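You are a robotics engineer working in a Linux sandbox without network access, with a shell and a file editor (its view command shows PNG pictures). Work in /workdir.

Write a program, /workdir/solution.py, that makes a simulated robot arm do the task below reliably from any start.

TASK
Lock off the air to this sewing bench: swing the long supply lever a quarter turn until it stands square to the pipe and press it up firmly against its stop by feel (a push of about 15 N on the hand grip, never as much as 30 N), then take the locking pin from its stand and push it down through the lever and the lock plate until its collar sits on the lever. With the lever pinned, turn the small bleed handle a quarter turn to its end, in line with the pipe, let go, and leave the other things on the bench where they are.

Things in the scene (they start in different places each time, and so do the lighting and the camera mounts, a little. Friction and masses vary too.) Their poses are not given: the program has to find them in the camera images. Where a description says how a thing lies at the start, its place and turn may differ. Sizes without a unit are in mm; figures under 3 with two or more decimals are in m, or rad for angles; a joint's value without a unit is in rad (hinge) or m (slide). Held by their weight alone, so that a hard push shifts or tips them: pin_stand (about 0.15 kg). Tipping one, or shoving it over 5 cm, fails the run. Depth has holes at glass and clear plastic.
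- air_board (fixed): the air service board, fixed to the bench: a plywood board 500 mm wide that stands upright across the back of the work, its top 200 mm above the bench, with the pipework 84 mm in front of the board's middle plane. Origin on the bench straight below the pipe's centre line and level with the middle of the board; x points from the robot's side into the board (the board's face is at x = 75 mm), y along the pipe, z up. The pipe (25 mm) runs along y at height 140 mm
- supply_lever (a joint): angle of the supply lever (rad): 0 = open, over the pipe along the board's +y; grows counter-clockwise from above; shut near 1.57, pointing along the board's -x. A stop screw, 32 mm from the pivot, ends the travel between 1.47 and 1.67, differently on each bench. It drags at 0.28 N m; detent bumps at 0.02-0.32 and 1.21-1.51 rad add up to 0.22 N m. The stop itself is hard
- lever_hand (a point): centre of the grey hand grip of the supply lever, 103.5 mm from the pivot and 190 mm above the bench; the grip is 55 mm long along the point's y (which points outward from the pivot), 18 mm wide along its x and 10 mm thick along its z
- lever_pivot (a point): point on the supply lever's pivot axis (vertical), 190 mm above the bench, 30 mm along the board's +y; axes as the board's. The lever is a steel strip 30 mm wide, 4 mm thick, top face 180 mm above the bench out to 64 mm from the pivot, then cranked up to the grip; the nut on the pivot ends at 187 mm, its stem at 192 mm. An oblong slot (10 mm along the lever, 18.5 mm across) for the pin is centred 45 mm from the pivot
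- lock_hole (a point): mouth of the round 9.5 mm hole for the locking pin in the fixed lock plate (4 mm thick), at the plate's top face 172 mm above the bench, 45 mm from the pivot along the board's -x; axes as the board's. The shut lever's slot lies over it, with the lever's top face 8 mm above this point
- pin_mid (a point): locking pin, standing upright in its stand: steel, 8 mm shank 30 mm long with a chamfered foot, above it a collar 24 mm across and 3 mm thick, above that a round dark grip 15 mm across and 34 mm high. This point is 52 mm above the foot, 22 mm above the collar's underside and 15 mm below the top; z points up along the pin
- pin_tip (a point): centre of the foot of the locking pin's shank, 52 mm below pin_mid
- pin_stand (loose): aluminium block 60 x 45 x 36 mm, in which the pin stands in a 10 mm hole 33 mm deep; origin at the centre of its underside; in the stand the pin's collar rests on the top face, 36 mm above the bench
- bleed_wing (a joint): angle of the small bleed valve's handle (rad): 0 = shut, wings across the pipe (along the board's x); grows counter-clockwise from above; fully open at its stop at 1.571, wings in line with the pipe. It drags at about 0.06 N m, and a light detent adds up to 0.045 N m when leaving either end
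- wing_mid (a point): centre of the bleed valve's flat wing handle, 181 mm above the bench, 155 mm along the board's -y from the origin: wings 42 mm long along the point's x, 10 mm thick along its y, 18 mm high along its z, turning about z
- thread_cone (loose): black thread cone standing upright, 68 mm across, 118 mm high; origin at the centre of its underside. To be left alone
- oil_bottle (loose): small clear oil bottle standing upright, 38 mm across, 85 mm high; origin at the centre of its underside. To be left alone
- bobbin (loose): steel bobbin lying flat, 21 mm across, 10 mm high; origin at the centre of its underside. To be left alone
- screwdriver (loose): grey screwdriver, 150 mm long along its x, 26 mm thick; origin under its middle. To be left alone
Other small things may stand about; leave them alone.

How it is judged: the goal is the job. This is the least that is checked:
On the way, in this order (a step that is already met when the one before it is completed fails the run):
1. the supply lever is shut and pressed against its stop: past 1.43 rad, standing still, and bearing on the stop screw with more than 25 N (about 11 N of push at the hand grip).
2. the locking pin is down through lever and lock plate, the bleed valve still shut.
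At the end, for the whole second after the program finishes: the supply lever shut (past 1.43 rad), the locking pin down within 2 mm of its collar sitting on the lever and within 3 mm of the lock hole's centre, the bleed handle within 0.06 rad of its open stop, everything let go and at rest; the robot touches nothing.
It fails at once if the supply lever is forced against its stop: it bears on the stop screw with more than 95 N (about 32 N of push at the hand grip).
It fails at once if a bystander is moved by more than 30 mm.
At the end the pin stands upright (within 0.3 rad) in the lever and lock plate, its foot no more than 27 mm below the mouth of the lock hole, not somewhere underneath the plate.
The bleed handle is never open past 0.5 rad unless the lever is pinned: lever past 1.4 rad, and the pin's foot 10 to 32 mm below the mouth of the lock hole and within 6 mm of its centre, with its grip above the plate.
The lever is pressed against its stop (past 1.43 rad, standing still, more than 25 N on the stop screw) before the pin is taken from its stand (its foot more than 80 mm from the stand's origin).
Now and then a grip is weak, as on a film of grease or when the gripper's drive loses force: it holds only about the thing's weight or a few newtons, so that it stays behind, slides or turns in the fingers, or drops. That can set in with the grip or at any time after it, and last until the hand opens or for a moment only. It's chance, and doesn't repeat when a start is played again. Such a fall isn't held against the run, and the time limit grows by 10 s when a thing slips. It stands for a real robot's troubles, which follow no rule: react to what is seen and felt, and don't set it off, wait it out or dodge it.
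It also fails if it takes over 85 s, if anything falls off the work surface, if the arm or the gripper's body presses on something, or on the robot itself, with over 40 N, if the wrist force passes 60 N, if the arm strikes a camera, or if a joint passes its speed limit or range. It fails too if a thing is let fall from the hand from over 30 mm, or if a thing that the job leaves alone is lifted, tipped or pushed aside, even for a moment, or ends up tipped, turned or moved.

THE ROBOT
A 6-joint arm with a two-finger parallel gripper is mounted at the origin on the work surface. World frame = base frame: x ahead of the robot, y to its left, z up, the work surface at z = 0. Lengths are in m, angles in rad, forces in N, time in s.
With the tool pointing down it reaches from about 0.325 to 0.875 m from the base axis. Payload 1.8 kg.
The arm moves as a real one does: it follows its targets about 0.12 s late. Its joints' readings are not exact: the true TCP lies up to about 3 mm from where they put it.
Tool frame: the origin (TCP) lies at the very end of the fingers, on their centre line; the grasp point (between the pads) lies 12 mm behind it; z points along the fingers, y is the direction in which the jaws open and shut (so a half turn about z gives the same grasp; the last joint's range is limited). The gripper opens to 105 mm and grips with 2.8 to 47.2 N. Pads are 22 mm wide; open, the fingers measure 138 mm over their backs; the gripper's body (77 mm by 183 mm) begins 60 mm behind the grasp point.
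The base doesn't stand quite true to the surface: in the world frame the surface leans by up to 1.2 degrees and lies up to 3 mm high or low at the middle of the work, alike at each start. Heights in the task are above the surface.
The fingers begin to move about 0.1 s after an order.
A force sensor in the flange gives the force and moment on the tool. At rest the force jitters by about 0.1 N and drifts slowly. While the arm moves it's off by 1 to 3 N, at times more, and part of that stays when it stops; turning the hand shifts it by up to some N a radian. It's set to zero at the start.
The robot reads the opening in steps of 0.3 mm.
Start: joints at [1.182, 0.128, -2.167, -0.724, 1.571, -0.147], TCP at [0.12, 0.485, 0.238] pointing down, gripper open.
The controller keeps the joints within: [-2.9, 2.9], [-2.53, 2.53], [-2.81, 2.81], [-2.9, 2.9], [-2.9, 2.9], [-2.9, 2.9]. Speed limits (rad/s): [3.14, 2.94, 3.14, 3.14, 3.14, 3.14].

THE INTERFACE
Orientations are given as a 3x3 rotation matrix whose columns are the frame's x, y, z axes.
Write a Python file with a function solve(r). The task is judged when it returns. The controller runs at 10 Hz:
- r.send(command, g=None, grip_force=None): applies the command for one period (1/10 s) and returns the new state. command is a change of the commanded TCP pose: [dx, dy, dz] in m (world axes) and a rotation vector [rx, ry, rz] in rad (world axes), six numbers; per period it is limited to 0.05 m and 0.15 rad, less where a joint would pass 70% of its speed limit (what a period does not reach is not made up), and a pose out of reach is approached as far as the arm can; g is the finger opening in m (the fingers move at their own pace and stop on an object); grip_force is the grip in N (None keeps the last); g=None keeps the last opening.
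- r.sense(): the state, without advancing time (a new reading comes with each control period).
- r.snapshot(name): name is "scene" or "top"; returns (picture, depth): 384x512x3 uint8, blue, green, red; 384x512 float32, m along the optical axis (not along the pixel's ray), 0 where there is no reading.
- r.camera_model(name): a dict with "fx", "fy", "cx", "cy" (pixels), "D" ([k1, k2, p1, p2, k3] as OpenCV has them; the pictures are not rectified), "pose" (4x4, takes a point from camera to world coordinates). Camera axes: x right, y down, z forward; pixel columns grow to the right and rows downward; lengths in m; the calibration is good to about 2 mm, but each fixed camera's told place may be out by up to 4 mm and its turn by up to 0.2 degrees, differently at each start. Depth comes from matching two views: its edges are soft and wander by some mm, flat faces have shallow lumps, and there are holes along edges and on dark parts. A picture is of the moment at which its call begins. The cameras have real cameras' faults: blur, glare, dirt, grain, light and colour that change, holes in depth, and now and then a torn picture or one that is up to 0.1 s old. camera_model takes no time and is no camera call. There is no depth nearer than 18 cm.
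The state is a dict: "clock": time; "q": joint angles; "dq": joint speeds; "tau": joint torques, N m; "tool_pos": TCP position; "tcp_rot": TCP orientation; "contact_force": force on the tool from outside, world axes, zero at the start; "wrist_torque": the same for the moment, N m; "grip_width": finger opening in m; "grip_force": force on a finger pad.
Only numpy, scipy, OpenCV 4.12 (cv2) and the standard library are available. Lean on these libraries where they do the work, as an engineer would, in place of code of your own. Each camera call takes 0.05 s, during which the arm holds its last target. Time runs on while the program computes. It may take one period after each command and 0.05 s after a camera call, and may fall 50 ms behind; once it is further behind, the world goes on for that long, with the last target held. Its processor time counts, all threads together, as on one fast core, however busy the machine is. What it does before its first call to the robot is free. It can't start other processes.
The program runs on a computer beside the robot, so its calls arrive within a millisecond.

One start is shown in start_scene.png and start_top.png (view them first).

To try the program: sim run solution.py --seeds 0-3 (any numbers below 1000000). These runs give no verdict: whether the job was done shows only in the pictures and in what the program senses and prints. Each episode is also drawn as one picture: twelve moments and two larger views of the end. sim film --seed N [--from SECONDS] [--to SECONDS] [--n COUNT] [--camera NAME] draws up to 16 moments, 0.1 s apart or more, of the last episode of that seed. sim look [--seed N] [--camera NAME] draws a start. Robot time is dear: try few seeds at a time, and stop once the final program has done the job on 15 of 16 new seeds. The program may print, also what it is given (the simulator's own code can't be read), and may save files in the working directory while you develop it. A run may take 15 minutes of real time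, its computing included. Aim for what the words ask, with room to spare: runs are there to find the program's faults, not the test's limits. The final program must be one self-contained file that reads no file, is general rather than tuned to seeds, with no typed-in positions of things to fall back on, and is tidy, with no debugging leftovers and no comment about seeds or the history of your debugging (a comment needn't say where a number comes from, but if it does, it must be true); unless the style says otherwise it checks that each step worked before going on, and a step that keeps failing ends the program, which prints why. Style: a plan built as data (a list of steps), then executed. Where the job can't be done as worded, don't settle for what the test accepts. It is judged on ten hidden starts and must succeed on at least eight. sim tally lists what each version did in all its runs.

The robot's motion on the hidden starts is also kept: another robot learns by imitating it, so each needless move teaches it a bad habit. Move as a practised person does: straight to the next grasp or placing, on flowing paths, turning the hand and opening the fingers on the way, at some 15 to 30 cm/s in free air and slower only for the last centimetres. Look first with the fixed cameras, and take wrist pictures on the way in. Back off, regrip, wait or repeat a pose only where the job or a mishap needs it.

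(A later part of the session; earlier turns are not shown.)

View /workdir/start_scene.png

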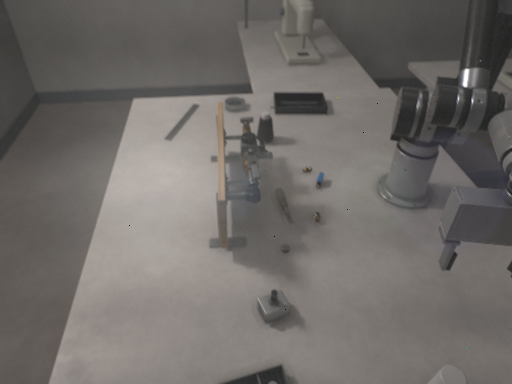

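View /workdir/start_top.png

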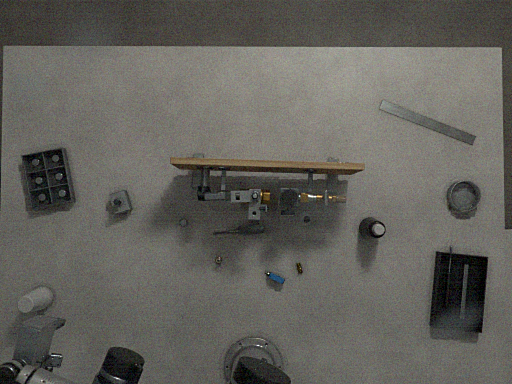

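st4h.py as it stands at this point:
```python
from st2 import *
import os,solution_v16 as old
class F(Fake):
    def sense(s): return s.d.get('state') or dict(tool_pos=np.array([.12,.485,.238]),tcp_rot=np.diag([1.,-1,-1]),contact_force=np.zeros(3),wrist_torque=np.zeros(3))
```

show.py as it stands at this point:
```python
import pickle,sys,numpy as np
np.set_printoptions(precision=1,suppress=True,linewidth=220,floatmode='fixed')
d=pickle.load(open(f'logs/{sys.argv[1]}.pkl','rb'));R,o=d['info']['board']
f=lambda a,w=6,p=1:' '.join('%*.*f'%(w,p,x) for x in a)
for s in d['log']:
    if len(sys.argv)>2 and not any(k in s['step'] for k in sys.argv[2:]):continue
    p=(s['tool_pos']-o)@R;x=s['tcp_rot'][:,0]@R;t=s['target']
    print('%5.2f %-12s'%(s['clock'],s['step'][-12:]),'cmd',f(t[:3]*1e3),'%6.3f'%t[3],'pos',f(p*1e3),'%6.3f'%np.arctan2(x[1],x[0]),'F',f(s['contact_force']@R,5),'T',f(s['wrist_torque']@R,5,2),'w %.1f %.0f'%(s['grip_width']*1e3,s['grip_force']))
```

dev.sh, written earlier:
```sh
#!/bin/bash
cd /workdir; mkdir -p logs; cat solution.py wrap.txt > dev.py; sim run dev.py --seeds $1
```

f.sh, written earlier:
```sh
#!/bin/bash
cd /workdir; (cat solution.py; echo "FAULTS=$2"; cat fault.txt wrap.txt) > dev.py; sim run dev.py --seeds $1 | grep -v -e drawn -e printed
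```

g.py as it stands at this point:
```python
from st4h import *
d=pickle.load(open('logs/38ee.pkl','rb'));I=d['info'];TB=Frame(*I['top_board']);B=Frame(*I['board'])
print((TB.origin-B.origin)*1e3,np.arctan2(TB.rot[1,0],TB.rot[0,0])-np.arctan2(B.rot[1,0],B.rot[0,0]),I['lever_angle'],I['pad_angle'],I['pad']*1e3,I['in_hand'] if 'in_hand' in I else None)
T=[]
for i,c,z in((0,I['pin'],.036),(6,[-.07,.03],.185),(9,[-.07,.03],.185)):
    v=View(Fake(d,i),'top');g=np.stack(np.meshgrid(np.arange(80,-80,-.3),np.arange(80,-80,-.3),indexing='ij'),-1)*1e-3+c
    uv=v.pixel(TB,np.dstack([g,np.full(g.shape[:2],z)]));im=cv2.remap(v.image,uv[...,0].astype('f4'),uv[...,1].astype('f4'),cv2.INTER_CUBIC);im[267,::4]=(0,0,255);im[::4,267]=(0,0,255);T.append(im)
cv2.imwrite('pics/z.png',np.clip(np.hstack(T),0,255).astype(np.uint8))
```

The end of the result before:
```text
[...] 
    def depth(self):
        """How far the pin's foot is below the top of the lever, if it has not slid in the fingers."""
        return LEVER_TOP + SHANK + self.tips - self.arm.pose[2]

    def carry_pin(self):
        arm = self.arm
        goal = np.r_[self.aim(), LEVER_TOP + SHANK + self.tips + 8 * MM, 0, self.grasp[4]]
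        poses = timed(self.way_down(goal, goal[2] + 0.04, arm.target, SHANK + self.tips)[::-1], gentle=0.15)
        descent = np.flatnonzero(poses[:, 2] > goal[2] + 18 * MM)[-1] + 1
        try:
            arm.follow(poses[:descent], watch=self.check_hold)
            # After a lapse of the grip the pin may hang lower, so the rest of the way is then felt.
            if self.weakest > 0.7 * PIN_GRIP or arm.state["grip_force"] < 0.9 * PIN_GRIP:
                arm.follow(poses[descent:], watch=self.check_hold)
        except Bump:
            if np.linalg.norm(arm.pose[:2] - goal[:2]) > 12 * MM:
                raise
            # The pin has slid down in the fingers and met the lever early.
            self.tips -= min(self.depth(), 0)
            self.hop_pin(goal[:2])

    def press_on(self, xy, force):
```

```bash
cd /workdir && cat > ec.py <<'EOF'
from st4h import *
d=pickle.load(open('logs/38ee.pkl','rb'));j=Job(F(d,0));j.look()
goal=np.r_[HOLE,.227,0,0];rng=np.random.default_rng(0);bad=0
for i in range(400):
    e=goal+np.r_[rng.normal(size=2)*rng.choice([.01,.03,.15]),rng.uniform(-.18,.05) if i%2 else rng.uniform(0,.05),rng.choice([0,.5]),0]
    try:
        p=timed(j.way_down(goal,.267,e,.039)[::-1],gentle=.15);np.flatnonzero(p[:,2]>goal[2]+.018)[-1];assert np.isfinite(p).all()
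    except Exception as x: bad+=1;print(repr(x)[:80],(e-goal)*1e3) if bad<6 else 0
print(bad)
for dz in (0.01,.05,.19):
    s=np.r_[0,0,.235-dz,.5,.2];p=timed(route(s,[[0,0,.265],[0,-.155,.265]],(0,0),straight=(max(.235-s[2],0),.01)));print(len(p),p[-1])
    p=timed(route(s,[[0,0,max(.235,s[2]+.01)]],s[3:]));print(len(p),p[-1])
EOF
OMP_NUM_THREADS=1 python3 ec.py
```

```text
0
14 [ 0.00 -0.15  0.27  0.00  0.00]
3 [0.00 0.00 0.23 0.50 0.20]
17 [ 0.00 -0.15  0.27  0.00  0.00]
7 [0.00 0.00 0.23 0.50 0.20]
22 [ 0.00 -0.15  0.27  0.00  0.00]
14 [0.00 0.00 0.23 0.50 0.20]
```

```bash
cd /workdir && sim run solution.py --seeds 500-507 | grep -v -e printed; sim tally | tail -1
```

```text
seed 500: ran (22.8 s)
  peaks (forces smoothed over 0.04 s; joint_speed as a share of its limit): {'wrist_N': 21.55, 'joint_speed': 0.47}
    Lever pressed with 14.0 N at about 1.47 rad.
    The air is locked off and the bleed valve is open.
seed 501: ran (23.7 s)
  peaks (forces smoothed over 0.04 s; joint_speed as a share of its limit): {'wrist_N': 22.29, 'joint_speed': 0.46}
    Lever pressed with 15.0 N at about 1.44 rad.
    The air is locked off and the bleed valve is open.
seed 502: ran (23.8 s)
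  peaks (forces smoothed over 0.04 s; joint_speed as a share of its limit): {'wrist_N': 23.1, 'joint_speed': 0.47}
    Lever pressed with 14.1 N at about 1.62 rad.
    The air is locked off and the bleed valve is open.
seed 503: ran (23.9 s)
  peaks (forces smoothed over 0.04 s; joint_speed as a share of its limit): {'wrist_N': 16.98, 'joint_speed': 0.47}
    Lever pressed with 14.6 N at about 1.62 rad.
    The air is locked off and the bleed valve is open.
seed 504: ran (37.6 s)
  peaks (forces smoothed over 0.04 s; joint_speed as a share of its limit): {'wrist_N': 15.38, 'joint_speed': 0.46}
    Lever pressed with 14.8 N at about 1.49 rad.
    Could not see the pin in the lever: the pin is not seen in the lever.
    Could not grip the pin: the fingers did not close on the pin's grip.
    Could not grip the pin: the fingers did not close on the pin's grip.
    Could not grip the pin: the fingers did not close on the pin's grip.
    Stopped with the job unfinished: it failed 3 times.
seed 505: ran (23.2 s)
  peaks (forces smoothed over 0.04 s; joint_speed as a share of its limit): {'wrist_N': 22.2, 'joint_speed': 0.47}
    Lever pressed with 14.1 N at about 1.56 rad.
    The air is locked off and the bleed valve is open.
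seed 506: ran (23.4 s)
  peaks (forces smoothed over 0.04 s; joint_speed as a share of its limit): {'wrist_N': 15.55, 'joint_speed': 0.47}
    Lever pressed with 14.9 N at about 1.57 rad.
    The air is locked off and the bleed valve is open.
seed 507: ran (23.9 s)
  peaks (forces smoothed over 0.04 s; joint_speed as a share of its limit): {'wrist_N': 23.6, 'joint_speed': 0.47}
    Lever pressed with 15.0 N at about 1.66 rad.
    The air is locked off and the bleed valve is open.
seed 500 drawn, picture: /workdir/pics/film_89_500.png
seed 501 drawn, picture: /workdir/pics/film_89_501.png
seed 502 drawn, picture: /workdir/pics/film_89_502.png
seed 503 drawn, picture: /workdir/pics/film_89_503.png
seed 504 drawn, picture: /workdir/pics/film_89_504.png
seed 505 drawn, picture: /workdir/pics/film_89_505.png
seed 506 drawn, picture: /workdir/pics/film_89_506.png
seed 507 drawn, picture: /workdir/pics/film_89_507.png
8 run
version 24, solution.py as it stands: 8 runs, on seeds 500-507; peak wrist force 24 N, highest fall 234 mm, largest shift of a thing to be left alone 7 mm
```

View /workdir/pics/film_89_504.png

```bash
cd /workdir && sim film --seed 504 --from 10.5 --to 17.5 --n 16 --camera scene
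```

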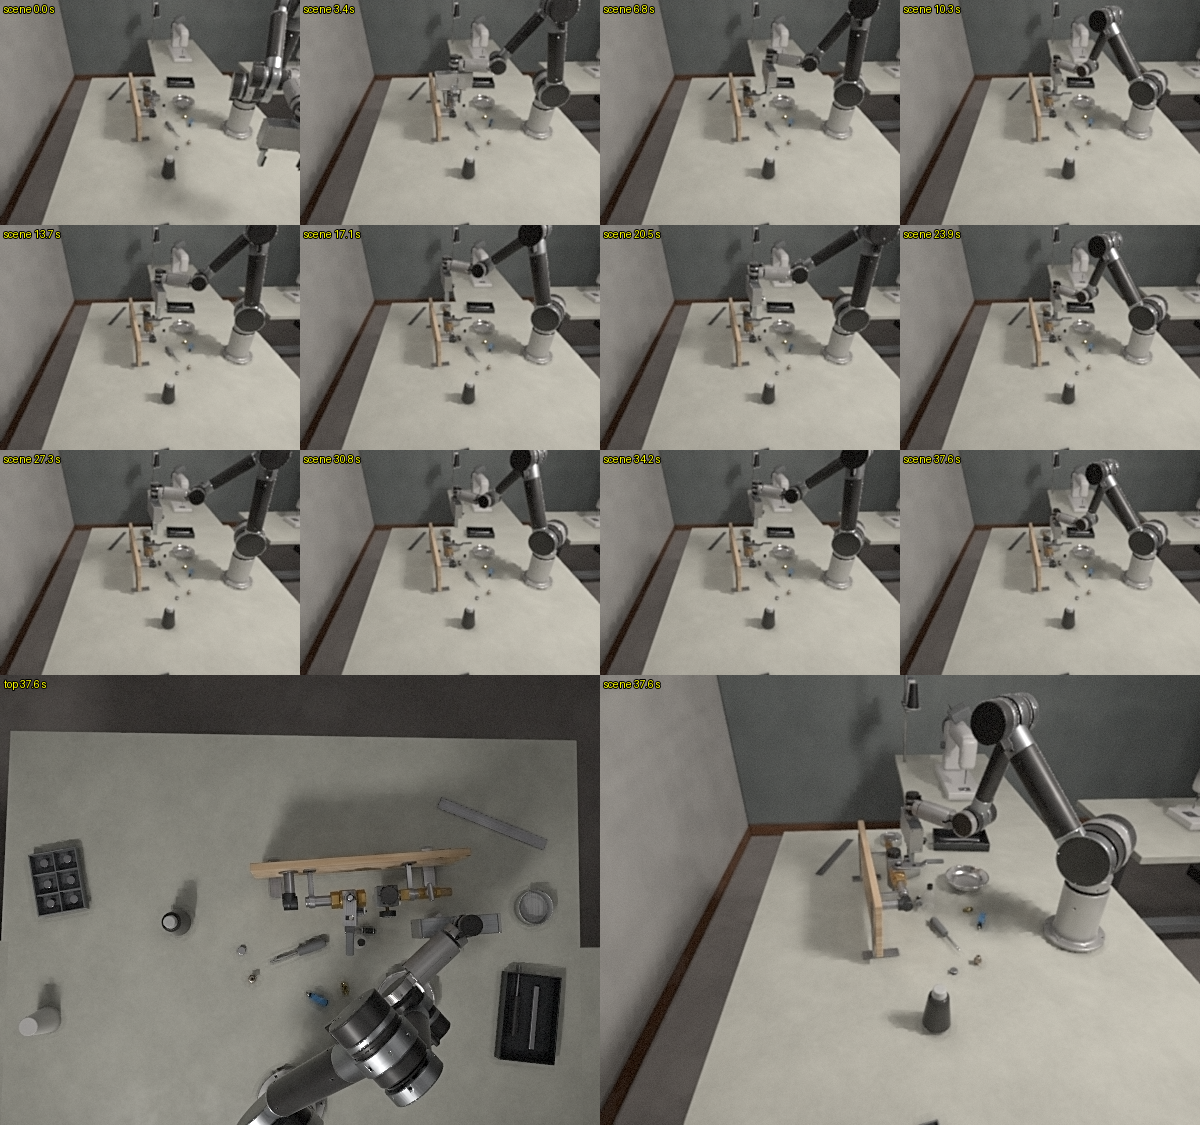

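```text
picture: /workdir/pics/part_1_504.png
```

```bash
cd /workdir && ./dev.sh 504 | tee o.txt; python3 show.py $(awk '/LOG/{print $2}' o.txt) grip_pin carry insert reach_wing | cut -c1-150 | head -90; sim tally | tail -2
```

View /workdir/pics/part_1_504.png

```text
seed 504: ran (21.8 s)
  peaks (forces smoothed over 0.04 s; joint_speed as a share of its limit): {'wrist_N': 19.09, 'joint_speed': 0.47}
  printed:
    Lever pressed with 15.1 N at about 1.49 rad.
    The air is locked off and the bleed valve is open.
    LOG 1a0b
seed 504 drawn, picture: /workdir/pics/film_90_504.png
1 run
 9.65 grip_pin     cmd  -79.0 -204.4   45.0  0.000 pos  -79.6 -204.8   46.2 -0.002 F  -0.3  -0.6   0.4 T -0.01  0.00 -0.01 w 42.1 0
 9.75 grip_pin     cmd  -79.0 -204.4   45.0  0.000 pos  -79.6 -204.8   46.3 -0.002 F  -0.4  -0.3  -0.1 T -0.01  0.00 -0.02 w 30.1 0
 9.85 grip_pin     cmd  -79.0 -204.4   45.0  0.000 pos  -79.5 -204.9   46.4 -0.002 F  -0.8  -0.8   0.3 T -0.03  0.05 -0.01 w 14.3 30
 9.95 carry_pin    cmd  -79.0 -204.4   49.1  0.000 pos  -79.5 -204.9   46.4 -0.002 F  -0.5  -0.7   0.0 T -0.01  0.01 -0.02 w 14.3 30
10.05 carry_pin    cmd  -79.0 -204.4   54.7  0.000 pos  -79.5 -204.9   46.9 -0.002 F  -0.5  -1.3  -0.8 T -0.05 -0.01 -0.02 w 14.3 30
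10.15 carry_pin    cmd  -79.0 -204.4   61.6  0.000 pos  -79.8 -204.5   51.1 -0.002 F  -1.1  -0.4  -2.4 T -0.01  0.03 -0.01 w 14.3 30
10.25 carry_pin    cmd  -79.0 -204.4   70.0  0.000 pos  -79.1 -205.2   60.2 -0.002 F  -1.0  -0.1  -0.3 T -0.02  0.00 -0.02 w 14.3 30
10.35 carry_pin    cmd  -79.0 -204.4   80.8  0.000 pos  -78.8 -205.6   70.3 -0.002 F  -0.5  -0.5  -1.1 T  0.00  0.01 -0.01 w 14.3 30
10.45 carry_pin    cmd  -78.9 -203.5   97.1  0.000 pos  -79.0 -205.1   80.9 -0.002 F  -0.2  -1.2  -1.1 T -0.02  0.01 -0.03 w 14.3 30
10.55 carry_pin    cmd  -78.2 -198.6  114.7  0.000 pos  -79.5 -203.9   95.1 -0.001 F  -0.8  -1.0  -1.7 T -0.02  0.03 -0.02 w 14.3 30
10.65 carry_pin    cmd  -76.9 -189.8  129.2  0.000 pos  -77.9 -201.3  113.6 -0.001 F  -0.8  -0.5   0.1 T -0.03  0.04 -0.03 w 14.3 30
10.75 carry_pin    cmd  -75.1 -176.9  141.4  0.000 pos  -74.6 -195.5  132.0 -0.001 F  -1.1  -1.5  -0.1 T -0.07  0.03 -0.03 w 14.3 30
10.85 carry_pin    cmd  -72.6 -160.0  152.1  0.000 pos  -72.8 -183.3  145.1 -0.002 F  -0.3  -1.7  -1.7 T -0.04  0.03 -0.03 w 14.3 30
10.95 carry_pin    cmd  -69.5 -137.8  165.7  0.000 pos  -70.5 -166.6  155.9 -0.002 F  -1.0  -1.6  -0.6 T -0.05  0.04 -0.03 w 14.3 30
11.05 carry_pin    cmd  -66.2 -114.7  179.9  0.000 pos  -67.6 -145.4  167.9 -0.003 F  -1.5  -0.9  -2.3 T -0.01  0.05 -0.03 w 14.3 30
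11.15 carry_pin    cmd  -62.9  -91.5  194.0  0.000 pos  -63.9 -122.5  182.3 -0.002 F  -2.4  -0.3  -0.9 T -0.01  0.03 -0.03 w 14.3 30
11.25 carry_pin    cmd  -59.6  -68.4  208.2  0.000 pos  -60.2  -99.1  197.1 -0.002 F  -1.4  -0.8  -0.1 T -0.01  0.04 -0.03 w 14.3 30
11.35 carry_pin    cmd  -56.5  -46.4  221.6  0.000 pos  -56.6  -75.8  211.5 -0.002 F  -0.9  -1.1  -1.3 T -0.01  0.01 -0.03 w 14.3 30
11.45 carry_pin    cmd  -53.7  -26.9  233.5  0.000 pos  -53.2  -53.5  225.4 -0.001 F  -0.6   0.4  -1.3 T  0.01  0.03 -0.03 w 14.3 30
11.55 carry_pin    cmd  -51.2   -9.8  244.0  0.000 pos  -50.4  -33.4  238.0 -0.001 F  -0.1  -0.9  -0.2 T -0.01  0.00 -0.03 w 14.3 30
11.65 carry_pin    cmd  -49.1    5.1  252.3  0.000 pos  -48.6  -15.1  247.9 -0.001 F  -1.4  -0.5  -0.1 T  0.02  0.03 -0.02 w 14.3 30
11.75 carry_pin    cmd  -47.4   16.8  254.6  0.000 pos  -47.3    0.7  255.4 -0.001 F  -0.8  -1.8  -0.7 T  0.01  0.04 -0.03 w 14.3 30
11.85 carry_pin    cmd  -46.3   24.6  250.8  0.000 pos  -44.7   12.7  259.6 -0.000 F  -1.2  -0.3   1.5 T -0.00  0.00 -0.03 w 14.3 30
11.95 carry_pin    cmd  -45.7   28.7  242.0  0.000 pos  -45.8   22.9  254.8  0.001 F  -0.6  -0.4  -1.7 T  0.05  0.05 -0.01 w 14.3 30
12.05 carry_pin    cmd  -45.6   29.8  234.8  0.000 pos  -45.4   28.1  248.2  0.001 F  -1.1  -0.5  -0.5 T  0.01  0.01 -0.03 w 14.3 30
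12.15 carry_pin    cmd  -45.6   30.0  230.3  0.000 pos  -45.5   30.2  238.6  0.001 F  -1.1  -0.3  -1.5 T -0.01  0.02 -0.03 w 14.3 30
12.25 carry_pin    cmd  -45.5   30.1  228.4  0.000 pos  -45.8   30.7  231.4  0.000 F  -1.3  -0.5   0.1 T -0.03 -0.00 -0.03 w 14.3 30
12.35 pin/press_on cmd  -45.4   29.8  226.8  0.000 pos  -45.7   30.6  228.7 -0.000 F  -1.0  -1.1   0.5 T -0.02  0.00 -0.02 w 14.3 30
12.45 pin/press_on cmd  -45.5   29.8  225.2  0.000 pos  -45.2   30.3  227.9 -0.000 F  -1.1  -1.1   0.5 T -0.02  0.00 -0.03 w 14.3 30
12.55 pin/press_on cmd  -45.6   29.8  223.6  0.000 pos  -45.1   30.2  226.7 -0.000 F  -0.8  -0.7  -0.1 T -0.03  0.00 -0.02 w 14.3 30
12.65 pin/press_on cmd  -45.7   29.9  222.0  0.000 pos  -45.3   30.3  225.0 -0.000 F  -0.6  -1.2  -0.7 T -0.02  0.01 -0.03 w 14.3 30
12.75 pin/press_on cmd  -45.7   29.9  220.4  0.000 pos  -45.4   30.4  223.2 -0.000 F  -0.6  -0.9   0.1 T -0.02  0.00 -0.02 w 14.3 30
12.85 pin/press_on cmd  -45.7   29.9  218.8  0.000 pos  -45.4   30.4  221.6 -0.000 F  -1.0  -1.5   0.4 T -0.02  0.01 -0.03 w 14.3 30
12.95 pin/press_on cmd  -45.6   29.8  217.2  0.000 pos  -45.4   30.4  219.9 -0.000 F  -1.0  -0.9   0.1 T -0.02  0.01 -0.03 w 14.3 30
13.05 pin/press_on cmd  -45.6   29.8  215.6  0.000 pos  -45.4   30.4  218.3 -0.000 F  -1.1  -0.5   0.1 T -0.01  0.01 -0.02 w 14.3 30
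13.15 pin/press_on cmd  -45.7   29.8  214.0  0.000 pos  -45.4   30.4  216.7 -0.000 F  -0.5  -1.1  -0.7 T -0.02  0.02 -0.03 w 14.3 30
13.25 pin/press_on cmd  -45.7   29.8  212.4  0.000 pos  -45.4   30.4  215.1 -0.000 F  -1.5  -1.1  -0.5 T -0.02  0.03 -0.03 w 14.3 30
13.35 pin/press_on cmd  -45.7   29.8  210.8  0.000 pos  -45.4   30.4  213.5 -0.000 F  -1.2  -0.5  -0.4 T -0.01  0.02 -0.02 w 14.3 30
13.45 pin/press_on cmd  -45.7   29.8  209.2  0.000 pos  -45.4   30.4  211.9 -0.000 F  -1.2  -0.5   0.1 T -0.01  0.02 -0.02 w 14.3 30
13.55 pin/press_on cmd  -45.7   29.8  207.6  0.000 pos  -45.4   30.4  210.3 -0.000 F  -1.3  -0.1  -0.2 T -0.01  0.01 -0.01 w 14.3 30
13.65 pin/press_on cmd  -45.7   29.8  206.0  0.000 pos  -45.2   30.2  208.9 -0.000 F  -1.2  -1.9   0.2 T -0.18 -0.03 -0.02 w 14.3 30
13.75 pin/press_on cmd  -45.7   29.9  204.4  0.000 pos  -45.2   30.2  207.3 -0.000 F  -0.7  -1.6   0.1 T -0.27 -0.09 -0.02 w 14.3 30
13.85 pin/press_on cmd  -45.8   29.9  202.0  0.000 pos  -45.2   30.3  205.6 -0.000 F  -0.3  -1.5   0.8 T -0.31 -0.09 -0.02 w 14.3 30
13.95 pin/press_on cmd  -45.8   29.9  199.6  0.000 pos  -45.3   30.3  203.5 -0.000 F  -0.5  -1.6   0.7 T -0.37 -0.11 -0.02 w 14.3 30
14.05 pin/press_on cmd  -45.8   29.9  197.2  0.000 pos  -45.3   30.3  201.0 -0.000 F  -0.9  -1.9   0.3 T -0.44 -0.15 -0.03 w 14.3 30
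14.15 pin/press_on cmd  -45.7   29.9  194.8  0.000 pos  -45.3   30.3  198.5 -0.000 F  -1.0  -3.0  -0.2 T -0.51 -0.16 -0.03 w 14.3 30
14.25 pin/press_on cmd  -45.7   29.8  192.4  0.000 pos  -45.3   30.3  196.1 -0.000 F   0.2  -2.9  -0.0 T -0.55 -0.19 -0.03 w 14.3 30
14.35 pin/press_on cmd  -45.7   29.7  190.8  0.000 pos  -45.3   30.3  193.7 -0.000 F   0.2  -3.6   0.5 T -0.62 -0.23 -0.02 w 14.3 30
14.45 pin/press_on cmd  -45.7   29.4  189.2  0.000 pos  -45.3   30.3  191.9 -0.000 F   0.3  -3.7  -0.2 T -0.65 -0.22 -0.02 w 14.3 30
14.55 pin/press_on cmd  -45.7   29.2  187.6  0.000 pos  -45.3   30.2  190.4 -0.000 F   0.6  -3.6   0.3 T -0.62 -0.21 -0.03 w 14.3 30
14.65 pin/press_on cmd  -45.7   28.9  186.0  0.000 pos  -44.5   29.9  189.7  0.001 F  -2.5   0.4  10.4 T  0.18  0.36 -0.01 w 14.3 30
14.75 reach_wing   cmd  -45.7   28.9  186.0  0.000 pos  -43.6   29.3  189.5  0.001 F -10.0   2.0  21.4 T  0.48  1.73 -0.01 w 14.3 30
14.85 reach_wing   cmd  -45.7   28.9  186.0  0.000 pos  -44.9   30.1  187.3  0.001 F  -1.1  -0.8   0.2 T -0.01  0.03 -0.03 w 19.9 0
14.95 reach_wing   cmd  -45.7   28.9  192.6  0.000 pos  -45.1   30.3  186.8  0.001 F  -0.9  -1.0   0.4 T -0.03  0.01 -0.02 w 20.9 0
15.05 reach_wing   cmd  -45.7   28.9  203.8  0.000 pos  -49.1   32.5  185.3  0.002 F  -1.5  -1.6  -2.3 T -0.07  0.01 -0.04 w 20.9 0
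15.15 reach_wing   cmd  -45.7   28.9  219.6  0.000 pos  -49.9   32.9  194.2  0.002 F  -0.3   0.2   0.5 T -0.02  0.00 -0.03 w 20.9 0
15.25 reach_wing   cmd  -45.2   26.6  234.2  0.000 pos  -48.9   32.3  209.6  0.002 F  -0.6  -0.9   1.1 T -0.02  0.01 -0.02 w 20.9 0
15.35 reach_wing   cmd  -43.5   20.1  243.2  0.000 pos  -46.9   31.1  225.7  0.006 F  -1.4   0.7   0.3 T  0.04  0.02 -0.00 w 20.9 0
15.45 reach_wing   cmd  -40.6    8.5  247.6  0.000 pos  -44.5   26.2  237.2  0.010 F  -2.6   0.5   0.7 T  0.03  0.04 -0.02 w 29.6 0
15.55 reach_wing   cmd  -36.4   -8.4  247.0  0.000 pos  -41.4   15.0  244.6  0.010 F  -0.7  -0.3   0.2 T  0.03  0.04 -0.02 w 31.6 0
15.65 reach_wing   cmd  -30.7  -31.5  245.1  0.000 pos  -36.3   -3.2  249.5  0.007 F  -1.2   1.5   0.5 T  0.04  0.02 -0.00 w 31.9 0
15.75 reach_wing   cmd  -24.2  -57.6  242.9  0.000 pos  -31.1  -25.4  247.8  0.006 F  -1.9  -0.6   0.3 T  0.02  0.02 -0.01 w 31.9 0
15.85 reach_wing   cmd  -17.8  -83.5  240.8  0.000 pos  -25.1  -50.5  244.7  0.005 F  -2.5  -0.8  -0.8 T -0.00  0.02 -0.02 w 31.9 0
15.95 reach_wing   cmd  -11.9 -107.2  238.9  0.000 pos  -19.0  -76.2  241.8  0.004 F  -1.1  -0.6  -0.9 T -0.01  0.02 -0.01 w 31.9 0
16.05 reach_wing   cmd   -7.1 -126.5  237.3  0.000 pos  -13.3 -100.2  239.3  0.003 F  -0.9  -1.4   0.2 T -0.04  0.01 -0.01 w 31.9 0
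16.15 reach_wing   cmd   -3.6 -140.3  233.6  0.000 pos   -8.4 -120.2  237.0  0.002 F  -1.7  -1.5  -0.5 T -0.05  0.02 -0.02 w 31.9 0
16.25 reach_wing   cmd   -1.3 -149.6  225.6  0.000 pos   -4.8 -135.1  233.4  0.002 F  -0.9  -0.1   0.6 T -0.06  0.01 -0.02 w 31.9 0
16.35 reach_wing   cmd   -0.1 -154.3  212.9  0.000 pos   -3.3 -144.4  225.1  0.002 F  -0.7  -1.1   0.1 T -0.04  0.02 -0.02 w 31.9 0
16.45 reach_wing   cmd    0.0 -154.9  200.3  0.000 pos   -0.9 -151.2  214.8  0.001 F  -1.6   0.1   0.3 T -0.03  0.02 -0.01 w 31.9 0
16.55 reach_wing   cmd    0.0 -154.9  190.4  0.000 pos    2.1 -155.6  205.5  0.001 F  -0.8  -1.6   1.1 T -0.04 -0.00 -0.03 w 31.9 0
16.65 reach_wing   cmd    0.0 -154.9  183.3  0.000 pos    2.5 -156.1  195.4  0.001 F  -0.4   0.6   0.2 T -0.01  0.00 -0.01 w 31.9 0
16.75 reach_wing   cmd    0.0 -154.9  178.9  0.000 pos    1.8 -155.2  186.8  0.001 F  -0.7  -0.8  -0.7 T -0.01  0.03 -0.02 w 31.9 0
16.85 reach_wing   cmd    0.0 -154.9  177.0  0.000 pos    1.2 -154.7  181.4  0.001 F  -1.2   0.1  -0.1 T  0.00  0.02 -0.01 w 31.9 0
version 24, solution.py as it stands: 8 runs, on seeds 500-507; peak wrist force 24 N, highest fall 234 mm, largest shift of a thing to be left alone 7 mm
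version 25, dev.py: 1 runs, on seeds 504; peak wrist force 19 N, highest fall 0 mm, largest shift of a thing to be left alone 0 mm
```

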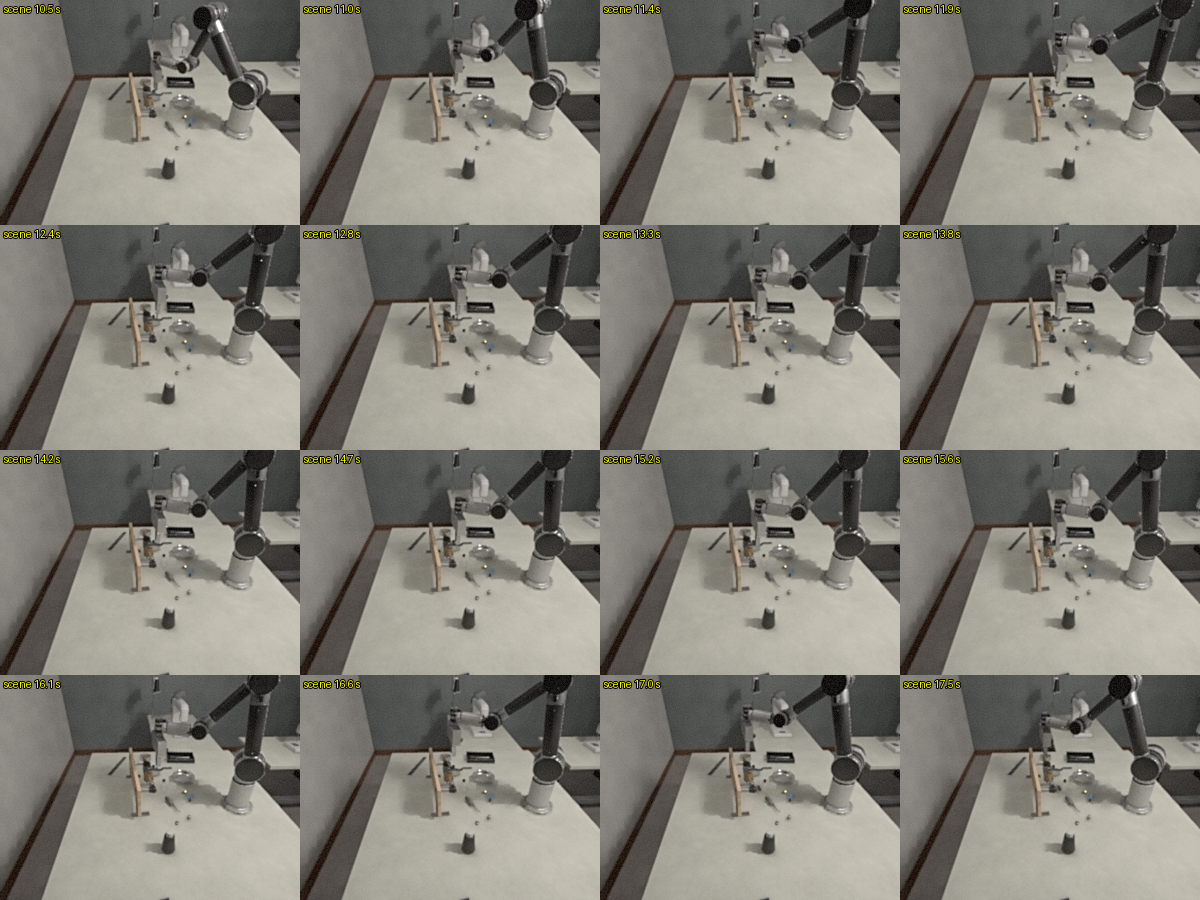

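```bash
cd /workdir && python3 - <<'EOF'
import pickle,glob,os,numpy as np
for f in sorted(glob.glob('logs/*.pkl'),key=os.path.getmtime):
    d=pickle.load(open(f,'rb'))
    L=[s for s in d['log'] if any(k in s['step'] for k in('carry','insert'))]
    w=[s for s in L if s['grip_force']<20]
    W=[s['grip_force'] for s in d['log'] if s['step']=='turn_wing']
    if w: print(f,len(w),len(L),np.unique(np.round([s['grip_force'] for s in w],1))[:8],np.unique(np.round([s['grip_width']*1e3 for s in w],1)))
    if W and min(W)<5: print('   wing',f,np.round(W,1)[:20])
EOF
python3 - <<'EOF'
import cv2
a=cv2.imread('/workdir/pics/part_1_504.png')
import numpy as np
T=[cv2.resize(a[225*(i//4)+55:225*(i//4)+125,300*(i%4)+125:300*(i%4)+195],None,fx=5.5,fy=5.5,interpolation=cv2.INTER_CUBIC) for i in range(16)]
cv2.imwrite('/workdir/pics/z.png',np.clip(np.vstack([np.hstack(T[i:i+4]) for i in range(0,16,4)])*1.4,0,255).astype(np.uint8))
EOF
```

View /workdir/pics/z.png

```text
   wing logs/7cdd.pkl [ 0.   0.   0.  13.9 14.  14.  14.  14.  14.  14.  14.  14.  14.  14.
 14.  14.  14.  14.  14.  14. ]
   wing logs/f292.pkl [ 0.   0.   0.   9.8 10.  10.  10.  10.  10.  10.  10.  10.  10.  10.
 10.  10.  10.  10.  10.  10. ]
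logs/e84f.pkl 53 54 [ 9.5 11.6 11.7 12.4 12.5 13.6] [14.5 14.8]
   wing logs/6841.pkl [ 0.   0.   0.   9.9 10.  10.  10.  10.  10.  10.  10.1 10.1 10.1 10.
 10.  10.  10.  10.  10.  10. ]
   wing logs/6fa5.pkl [0.  0.  0.  8.  8.  8.  8.  8.  8.  8.  8.  8.  8.  8.1 8.  8.  8.  8.
 8.  8. ]
   wing logs/bc8d.pkl [0. 0. 0. 8. 8. 8. 8. 8. 8. 8. 8. 8. 8. 8. 8. 8. 8. 8. 8. 8.]
   wing logs/db3d.pkl [0. 0. 0. 8. 8. 8. 8. 8. 8. 8. 8. 8. 8. 8. 8. 8. 8. 8. 8. 8.]
   wing logs/6aed.pkl [0.  0.  0.  8.  8.  8.  8.  8.  8.  8.  8.  8.  8.1 8.  8.  8.  8.  8.
 8.  8. ]
logs/74ef.pkl 21 86 [14.] [14.5]
logs/0d1b.pkl 17 85 [14.] [14.5]
logs/e063.pkl 17 87 [14.] [14.5]
logs/138a.pkl 47 142 [14.  14.1] [14.5]
logs/07e7.pkl 24 97 [14.  14.1] [14.5]
   wing logs/e76e.pkl [0.  0.  0.  8.  8.  8.  8.  8.  8.  8.  8.1 8.1 8.1 8.1 8.1 8.1 8.1 8.
 8.  8. ]
   wing logs/c19d.pkl [0. 0. 0. 8. 8. 8. 8. 8. 8. 8. 8. 8. 8. 8. 8. 8. 8. 8. 8. 8.]
   wing logs/6e17.pkl [0. 0. 0. 8. 8. 8. 8. 8. 8. 8. 8. 8. 8. 8. 8. 8. 8. 8. 8. 8.]
   wing logs/839b.pkl [0.  0.  0.  7.9 7.9 8.  8.  8.  8.  8.  8.  8.  8.  8.  8.  8.  8.  8.
 8.  8. ]
logs/7af7.pkl 1 51 [8.2] [14.8]
   wing logs/7af7.pkl [0. 0. 0. 8. 8. 8. 8. 8. 8. 8. 8. 8. 8. 8. 8. 8. 8. 8. 8. 8.]
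logs/41a1.pkl 4 34 [0.] [ 6.4 17.6 17.8 18.1]
   wing logs/41a1.pkl [0. 0. 0. 8. 8. 8. 8. 8. 8. 8. 8. 8. 8. 8. 8. 8. 8. 8. 8. 8.]
logs/0eea.pkl 12 101 [0.  0.1 0.2] [16.6 17.1]
   wing logs/0eea.pkl [0.  0.  0.  8.  8.  8.  8.  8.  8.  8.  8.  8.  8.  8.  8.  8.1 8.  8.
 8.  8. ]
logs/b839.pkl 19 87 [0.  0.1] [ 5.6 16.6 16.8 17.1]
   wing logs/b839.pkl [0. 0. 0. 8. 8. 8. 8. 8. 8. 8. 8. 8. 8. 8. 8. 8. 8. 8. 8. 8.]
   wing logs/4e1f.pkl [0.  0.  0.  8.  8.  8.  8.  8.  8.  8.  8.  8.  7.9 7.9 7.9 7.9 8.  8.
 8.  7.9]
   wing logs/f306.pkl [0. 0. 0. 8. 8. 8. 8. 8. 8. 8. 8. 8. 8. 8. 8. 8. 8. 8. 8. 8.]
   wing logs/1d4f.pkl [0. 0. 0. 8. 8. 8. 8. 8. 8. 8. 8. 8. 8. 8. 8. 8. 8. 8. 8. 8.]
   wing logs/412e.pkl [0. 0. 0. 8. 8. 8. 8. 8. 8. 8. 8. 8. 8. 8. 8. 8. 8. 8. 8. 8.]
   wing logs/e015.pkl [0. 0. 0. 8. 8. 8. 8. 8. 8. 8. 8. 8. 8. 8. 8. 8. 8. 8. 8. 8.]
logs/38ee.pkl 7 151 [0.] [ 5.6 16.6 16.8 17.1]
   wing logs/38ee.pkl [0.  0.  0.  8.  8.  8.  8.  8.1 8.  8.  8.1 8.1 8.1 8.1 8.1 8.1 8.1 8.2
 8.1 8. ]
logs/6f73.pkl 12 87 [0.  0.1] [16.6 16.8 17.1]
   wing logs/6f73.pkl [0. 0. 0. 8. 8. 8. 8. 8. 8. 8. 8. 8. 8. 8. 8. 8. 8. 8. 8. 8.]
   wing logs/1a0b.pkl [0. 0. 0. 8. 8. 8. 8. 8. 8. 8. 8. 8. 8. 8. 8. 8. 8. 8. 8. 8.]
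```

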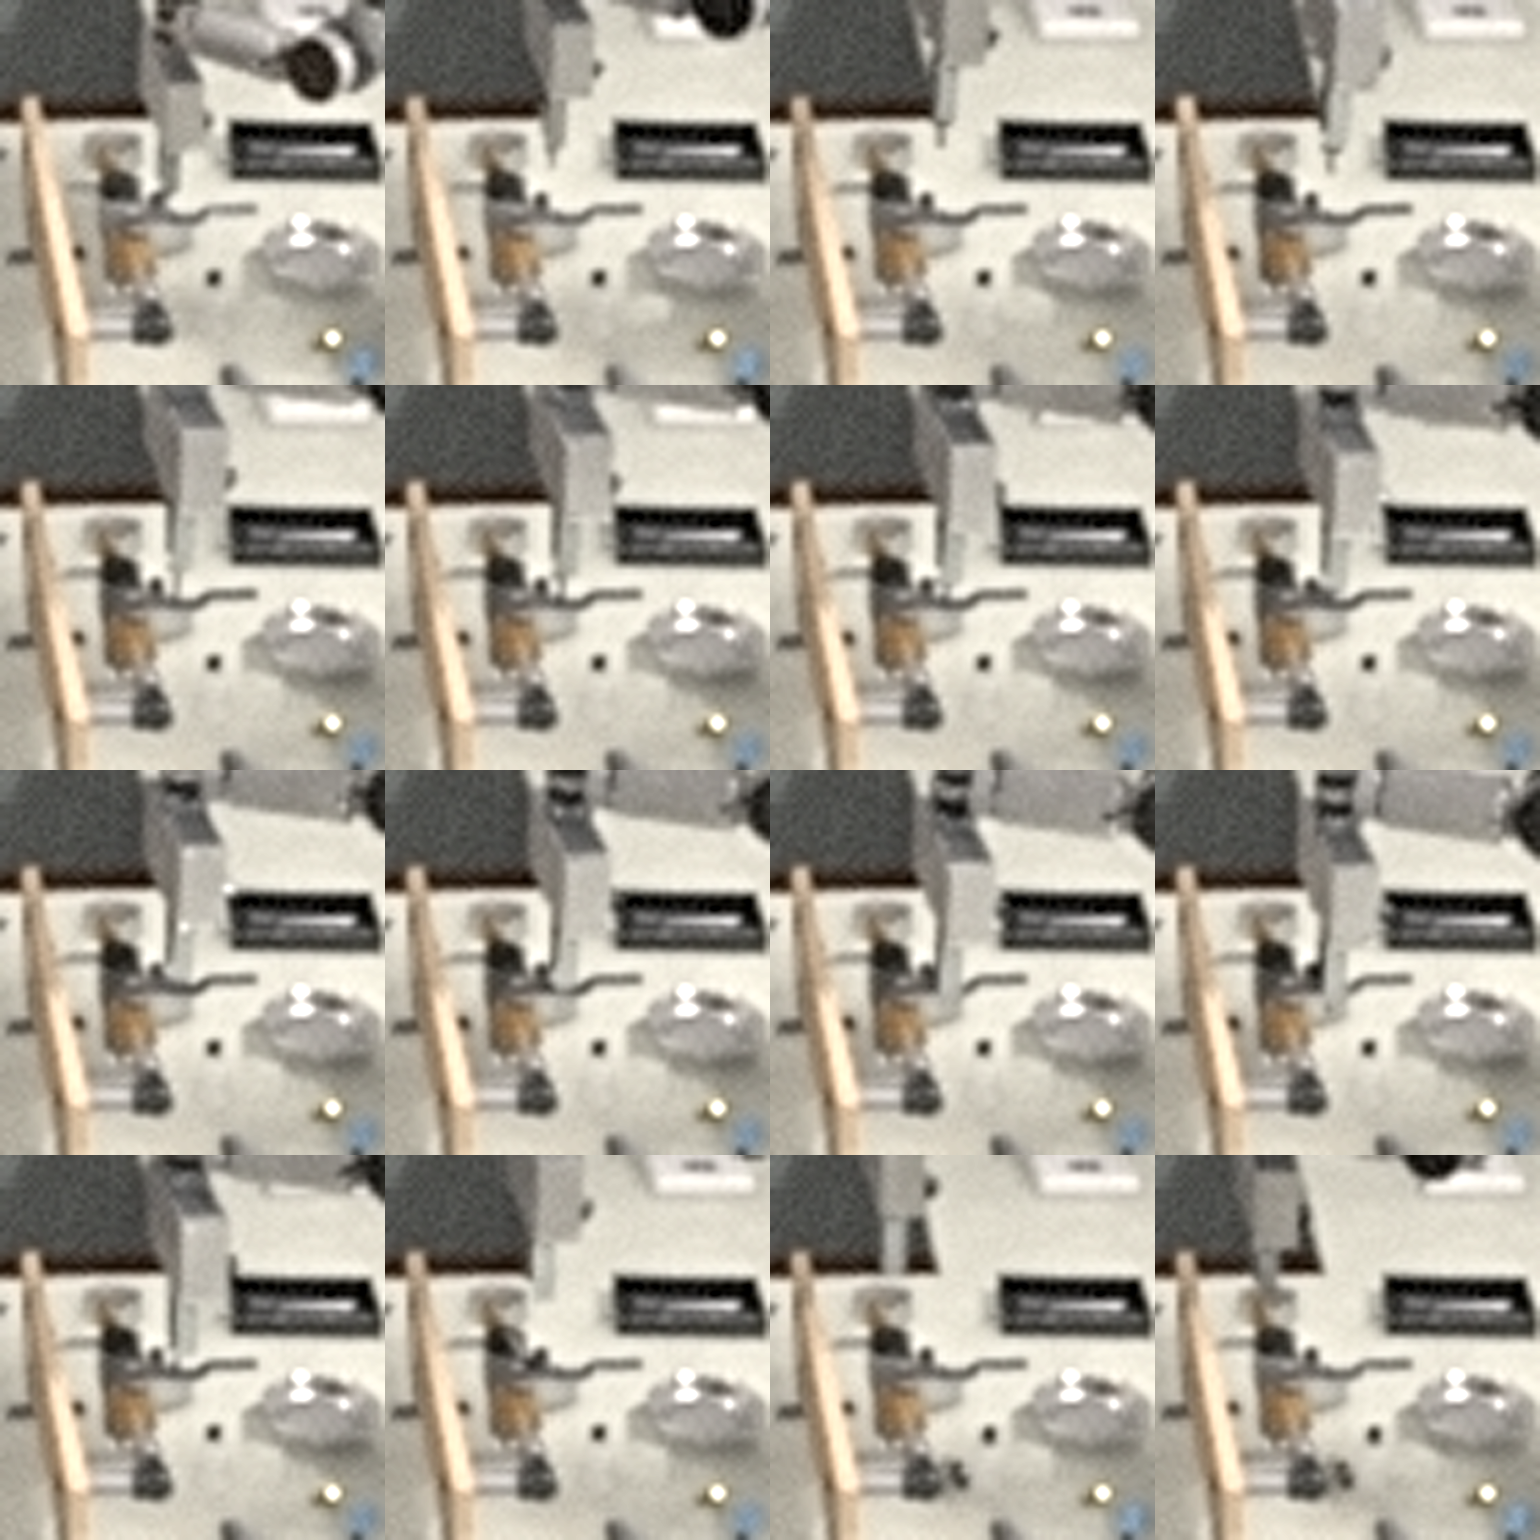

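```bash
cd /workdir && python3 show.py e84f insert reach_wing | cut -c1-150 | head -45; python3 - <<'EOF'
s=open('/workdir/fault.txt').read()
s=s.replace("    _send(self,pose,opening,grip)\nArm","""        if F=='limp' and st<2 and ('carry_pin' in names or st==1):
            if opening: _S[F]=2
            else: grip=2.8;_S[F]=1
    _send(self,pose,opening,grip)\nArm""")
open('/workdir/fault.txt','w').write(s)
EOF
./f.sh 504 "['limp']"; python3 show.py 1a0b insert reach_wing | cut -c1-150 | sed -n 15,40p
```

```text
12.85 insert_pin   cmd  -44.6   27.2  227.0  0.000 pos  -44.6   28.6  230.0  0.001 F  -3.0  -1.6   0.5 T -0.00 -0.02 -0.04 w 14.5 12
12.95 insert_pin   cmd  -44.6   26.9  225.4  0.000 pos  -44.4   28.2  228.8  0.000 F  -2.1  -2.2   0.1 T -0.00 -0.02 -0.03 w 14.5 12
13.05 insert_pin   cmd  -44.7   26.8  223.8  0.000 pos  -44.3   27.7  227.3  0.000 F  -2.0  -1.2  -0.3 T  0.00 -0.02 -0.03 w 14.5 12
13.15 insert_pin   cmd  -44.8   26.8  222.2  0.000 pos  -44.4   27.4  225.4  0.000 F  -2.1  -1.9   0.1 T  0.00 -0.01 -0.04 w 14.5 12
13.25 insert_pin   cmd  -44.9   26.8  220.6  0.000 pos  -44.6   27.3  223.5 -0.000 F  -2.9  -1.4   0.5 T -0.00 -0.01 -0.04 w 14.5 12
13.35 insert_pin   cmd  -44.9   26.9  219.0  0.000 pos  -44.7   27.3  221.8 -0.000 F  -2.3  -1.9  -0.6 T -0.00 -0.01 -0.03 w 14.5 12
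13.45 insert_pin   cmd  -44.9   27.0  217.4  0.000 pos  -44.7   27.4  220.2 -0.000 F  -3.0  -2.4  -0.0 T  0.01 -0.02 -0.04 w 14.5 12
13.55 insert_pin   cmd  -44.9   27.1  215.8  0.000 pos  -44.7   27.4  218.5 -0.000 F  -2.9  -1.8  -0.2 T  0.00 -0.01 -0.04 w 14.5 12
13.65 insert_pin   cmd  -44.9   27.2  214.2  0.000 pos  -44.6   27.4  216.9 -0.000 F  -1.8  -1.3  -0.0 T  0.00 -0.01 -0.03 w 14.5 12
13.75 insert_pin   cmd  -44.9   27.2  212.6  0.000 pos  -44.6   27.4  215.3 -0.000 F  -2.0  -1.5  -0.6 T  0.01 -0.01 -0.03 w 14.5 12
13.85 insert_pin   cmd  -44.9   27.3  211.0  0.000 pos  -44.6   27.4  213.7 -0.000 F  -1.6  -2.3  -0.5 T  0.01 -0.01 -0.02 w 14.5 12
13.95 insert_pin   cmd  -44.9   27.4  209.4  0.000 pos  -44.6   27.4  212.1 -0.000 F  -2.0  -1.6  -0.5 T  0.00 -0.01 -0.03 w 14.5 12
14.05 insert_pin   cmd  -44.9   27.5  207.8  0.000 pos  -44.6   27.4  210.5 -0.000 F  -1.9  -1.4  -0.4 T  0.01 -0.02 -0.03 w 14.5 12
14.15 insert_pin   cmd  -44.9   27.5  206.2  0.000 pos  -44.3   27.5  209.3 -0.000 F  -1.6  -1.5   1.3 T -0.03 -0.02 -0.02 w 14.5 12
14.25 insert_pin   cmd  -45.0   27.6  203.2  0.000 pos  -44.3   27.5  207.6 -0.000 F  -1.7  -1.6   1.1 T -0.03 -0.02 -0.03 w 14.5 12
14.35 insert_pin   cmd  -45.1   27.6  200.2  0.000 pos  -44.4   27.5  204.9 -0.000 F  -2.3  -1.9   1.2 T -0.04 -0.02 -0.03 w 14.5 12
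14.45 insert_pin   cmd  -45.2   27.6  197.2  0.000 pos  -44.7   27.5  201.6 -0.000 F  -2.2  -1.8   1.3 T -0.03 -0.02 -0.03 w 14.5 12
14.55 insert_pin   cmd  -45.2   27.7  194.2  0.000 pos  -43.6   27.7  199.8 -0.000 F  -2.6  -0.9  -0.6 T  0.13 -0.05 -0.03 w 14.8 10
14.65 insert_pin   cmd  -45.5   27.7  191.2  0.000 pos  -45.3   27.7  195.0 -0.001 F  -1.7   0.0   0.2 T  0.31 -0.03 -0.02 w 14.5 12
14.75 insert_pin   cmd  -45.3   27.7  189.6  0.000 pos  -45.5   27.7  192.0 -0.001 F  -1.6  -0.2  -0.3 T  0.35 -0.04 -0.03 w 14.5 12
14.85 insert_pin   cmd  -45.0   27.7  188.0  0.000 pos  -45.3   27.7  190.1 -0.001 F  -2.6  -0.4  -0.5 T  0.29 -0.01 -0.03 w 14.5 12
14.95 insert_pin   cmd  -44.9   27.6  186.4  0.000 pos  -44.9   27.8  188.9 -0.001 F  -2.7  -0.4  -0.1 T  0.28  0.02 -0.03 w 14.5 12
15.05 insert_pin   cmd  -44.8   27.6  184.8  0.000 pos  -44.7   27.8  187.5 -0.001 F  -2.8   0.0   0.2 T  0.25  0.02 -0.04 w 14.5 12
15.15 insert_pin   cmd  -44.8   27.5  183.2  0.000 pos  -44.6   27.8  185.9 -0.001 F  -3.3  -0.2   0.5 T  0.24  0.02 -0.05 w 14.5 12
15.25 insert_pin   cmd  -44.8   27.5  181.6  0.000 pos  -44.6   27.9  184.3 -0.001 F  -2.9  -0.3  -0.2 T  0.23  0.02 -0.03 w 14.5 12
15.35 insert_pin   cmd  -44.8   27.4  180.0  0.000 pos  -44.6   27.9  182.7 -0.001 F  -2.8  -0.1  -0.0 T  0.22  0.00 -0.04 w 14.5 12
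15.45 insert_pin   cmd  -44.8   27.3  178.4  0.000 pos  -44.3   27.9  181.5 -0.001 F  -2.7   0.1   4.2 T  0.30  0.11 -0.03 w 14.5 12
15.55 insert_pin   cmd  -44.8   27.3  177.9  0.000 pos  -43.2   28.0  181.3 -0.001 F  -4.0  -1.1  10.3 T  0.00  0.29 -0.04 w 14.8 12
15.65 reach_wing   cmd  -44.8   27.3  177.9  0.000 pos  -42.6   28.1  181.3 -0.001 F  -4.1  -1.8  11.3 T -0.13  0.29 -0.04 w 14.8 12
15.75 reach_wing   cmd  -44.8   27.3  177.9  0.000 pos  -43.2   28.4  180.5 -0.001 F  -1.5  12.1   4.3 T  2.43 -0.60  0.24 w 26.5 6
15.85 reach_wing   cmd  -44.8   27.3  184.8  0.000 pos  -43.3   31.4  180.9  0.001 F   3.2  24.8   5.5 T  4.83 -1.26  0.36 w 32.9 13
15.95 reach_wing   cmd  -43.3   31.4  180.9  0.001 pos  -43.7   31.8  181.1  0.003 F  15.1  18.9  -3.3 T  4.01 -3.40  0.66 w 33.7 10
seed 504: ran (22.1 s)
  peaks (forces smoothed over 0.04 s; joint_speed as a share of its limit): {'wrist_N': 15.63, 'joint_speed': 0.47}
    Lever pressed with 15.1 N at about 1.49 rad.
    The air is locked off and the bleed valve is open.
    LOG 1a0b
1 run
13.75 pin/press_on cmd  -45.7   29.9  204.4  0.000 pos  -45.3   30.3  207.2 -0.000 F  -0.9  -1.2   0.0 T -0.17 -0.05 -0.02 w 14.8 3
13.85 pin/press_on cmd  -45.7   29.9  202.8  0.000 pos  -45.3   30.3  205.6 -0.000 F  -0.5  -1.1   0.6 T -0.20 -0.05 -0.02 w 14.8 3
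13.95 pin/press_on cmd  -45.7   29.9  201.2  0.000 pos  -45.4   30.3  204.0 -0.000 F  -0.8  -1.0   0.5 T -0.22 -0.05 -0.02 w 14.8 3
14.05 pin/press_on cmd  -45.7   29.9  199.6  0.000 pos  -45.4   30.3  202.3 -0.000 F  -1.4  -1.0   0.1 T -0.24 -0.06 -0.02 w 14.8 3
14.15 pin/press_on cmd  -45.7   29.9  198.0  0.000 pos  -45.4   30.3  200.7 -0.000 F  -1.5  -1.8  -0.3 T -0.25 -0.04 -0.02 w 14.8 3
14.25 pin/press_on cmd  -45.7   29.9  196.4  0.000 pos  -45.4   30.3  199.1 -0.000 F  -0.5  -1.6  -0.3 T -0.27 -0.06 -0.02 w 14.8 3
14.35 pin/press_on cmd  -45.7   29.9  194.8  0.000 pos  -45.4   30.3  197.5 -0.000 F  -0.5  -2.1   0.2 T -0.29 -0.07 -0.02 w 14.8 3
14.45 pin/press_on cmd  -45.7   29.9  193.2  0.000 pos  -45.4   30.3  195.9 -0.000 F  -0.4  -2.0  -0.6 T -0.30 -0.06 -0.02 w 14.8 3
14.55 pin/press_on cmd  -45.7   29.9  191.6  0.000 pos  -45.4   30.3  194.3 -0.000 F  -0.0  -2.2  -0.0 T -0.32 -0.07 -0.03 w 14.8 3
14.65 pin/press_on cmd  -45.7   29.9  190.0  0.000 pos  -45.4   30.3  192.7 -0.000 F  -0.2  -1.9  -0.3 T -0.33 -0.07 -0.02 w 14.8 3
14.75 pin/press_on cmd  -45.7   29.9  188.4  0.000 pos  -45.4   30.3  191.1 -0.000 F  -0.3  -1.8  -0.1 T -0.35 -0.07 -0.02 w 14.8 3
14.85 pin/press_on cmd  -45.7   29.9  186.8  0.000 pos  -45.1   30.2  189.8 -0.000 F  -0.5  -2.2   3.9 T -0.33 -0.08 -0.03 w 14.8 3
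14.95 pin/press_on cmd  -45.3   28.9  186.4  0.000 pos  -44.6   30.0  188.9 -0.000 F  -1.5  -0.5   5.7 T  0.02  0.08 -0.02 w 14.8 3
15.05 reach_wing   cmd  -45.3   28.9  186.4  0.000 pos  -44.5   29.9  188.0  0.000 F  -1.7  -0.2   5.5 T  0.15  0.08 -0.03 w 14.8 3
15.15 reach_wing   cmd  -45.3   28.9  186.4  0.000 pos  -44.9   30.1  187.1  0.001 F  -0.5  -0.8   0.8 T -0.02  0.00 -0.03 w 19.9 0
15.25 reach_wing   cmd  -45.3   28.9  193.0  0.000 pos  -45.0   30.2  187.0  0.001 F  -0.8  -1.5   0.7 T -0.02  0.01 -0.03 w 20.9 0
15.35 reach_wing   cmd  -45.3   28.9  204.2  0.000 pos  -48.4   32.1  186.1  0.001 F  -1.5   0.0  -1.5 T  0.01  0.04 -0.01 w 20.9 0
15.45 reach_wing   cmd  -45.3   28.9  219.9  0.000 pos  -49.2   32.5  195.0  0.001 F  -2.5  -0.1  -0.4 T -0.01  0.03 -0.02 w 20.9 0
15.55 reach_wing   cmd  -44.7   26.6  234.2  0.000 pos  -48.2   32.0  210.4  0.002 F  -0.6  -1.2  -0.1 T -0.02  0.02 -0.03 w 20.9 0
15.65 reach_wing   cmd  -43.1   20.1  243.2  0.000 pos  -46.3   30.9  226.2  0.006 F  -1.2   1.0   0.0 T  0.03  0.02 -0.01 w 20.9 0
15.75 reach_wing   cmd  -40.3    8.4  247.5  0.000 pos  -43.8   26.3  237.5  0.010 F  -1.4  -0.3   0.4 T  0.03  0.02 -0.01 w 29.6 0
15.85 reach_wing   cmd  -36.1   -8.6  246.9  0.000 pos  -40.7   15.2  244.9  0.010 F  -2.3  -0.2  -0.7 T  0.04  0.04 -0.02 w 31.6 0
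15.95 reach_wing   cmd  -30.3  -31.8  245.0  0.000 pos  -35.6   -3.2  249.7  0.008 F  -1.3  -0.0  -0.2 T  0.03  0.04 -0.01 w 31.9 0
16.05 reach_wing   cmd  -23.9  -57.9  242.9  0.000 pos  -30.5  -25.5  248.0  0.006 F  -1.1  -0.7   0.3 T  0.02  0.03 -0.01 w 31.9 0
16.15 reach_wing   cmd  -17.5  -83.7  240.8  0.000 pos  -24.6  -50.7  244.8  0.005 F  -1.7  -1.0  -0.7 T -0.00  0.03 -0.02 w 31.9 0
16.25 reach_wing   cmd  -11.7 -107.4  238.9  0.000 pos  -18.5  -76.4  242.0  0.004 F  -0.7   0.6  -0.1 T -0.02  0.02 -0.02 w 31.9 0
```

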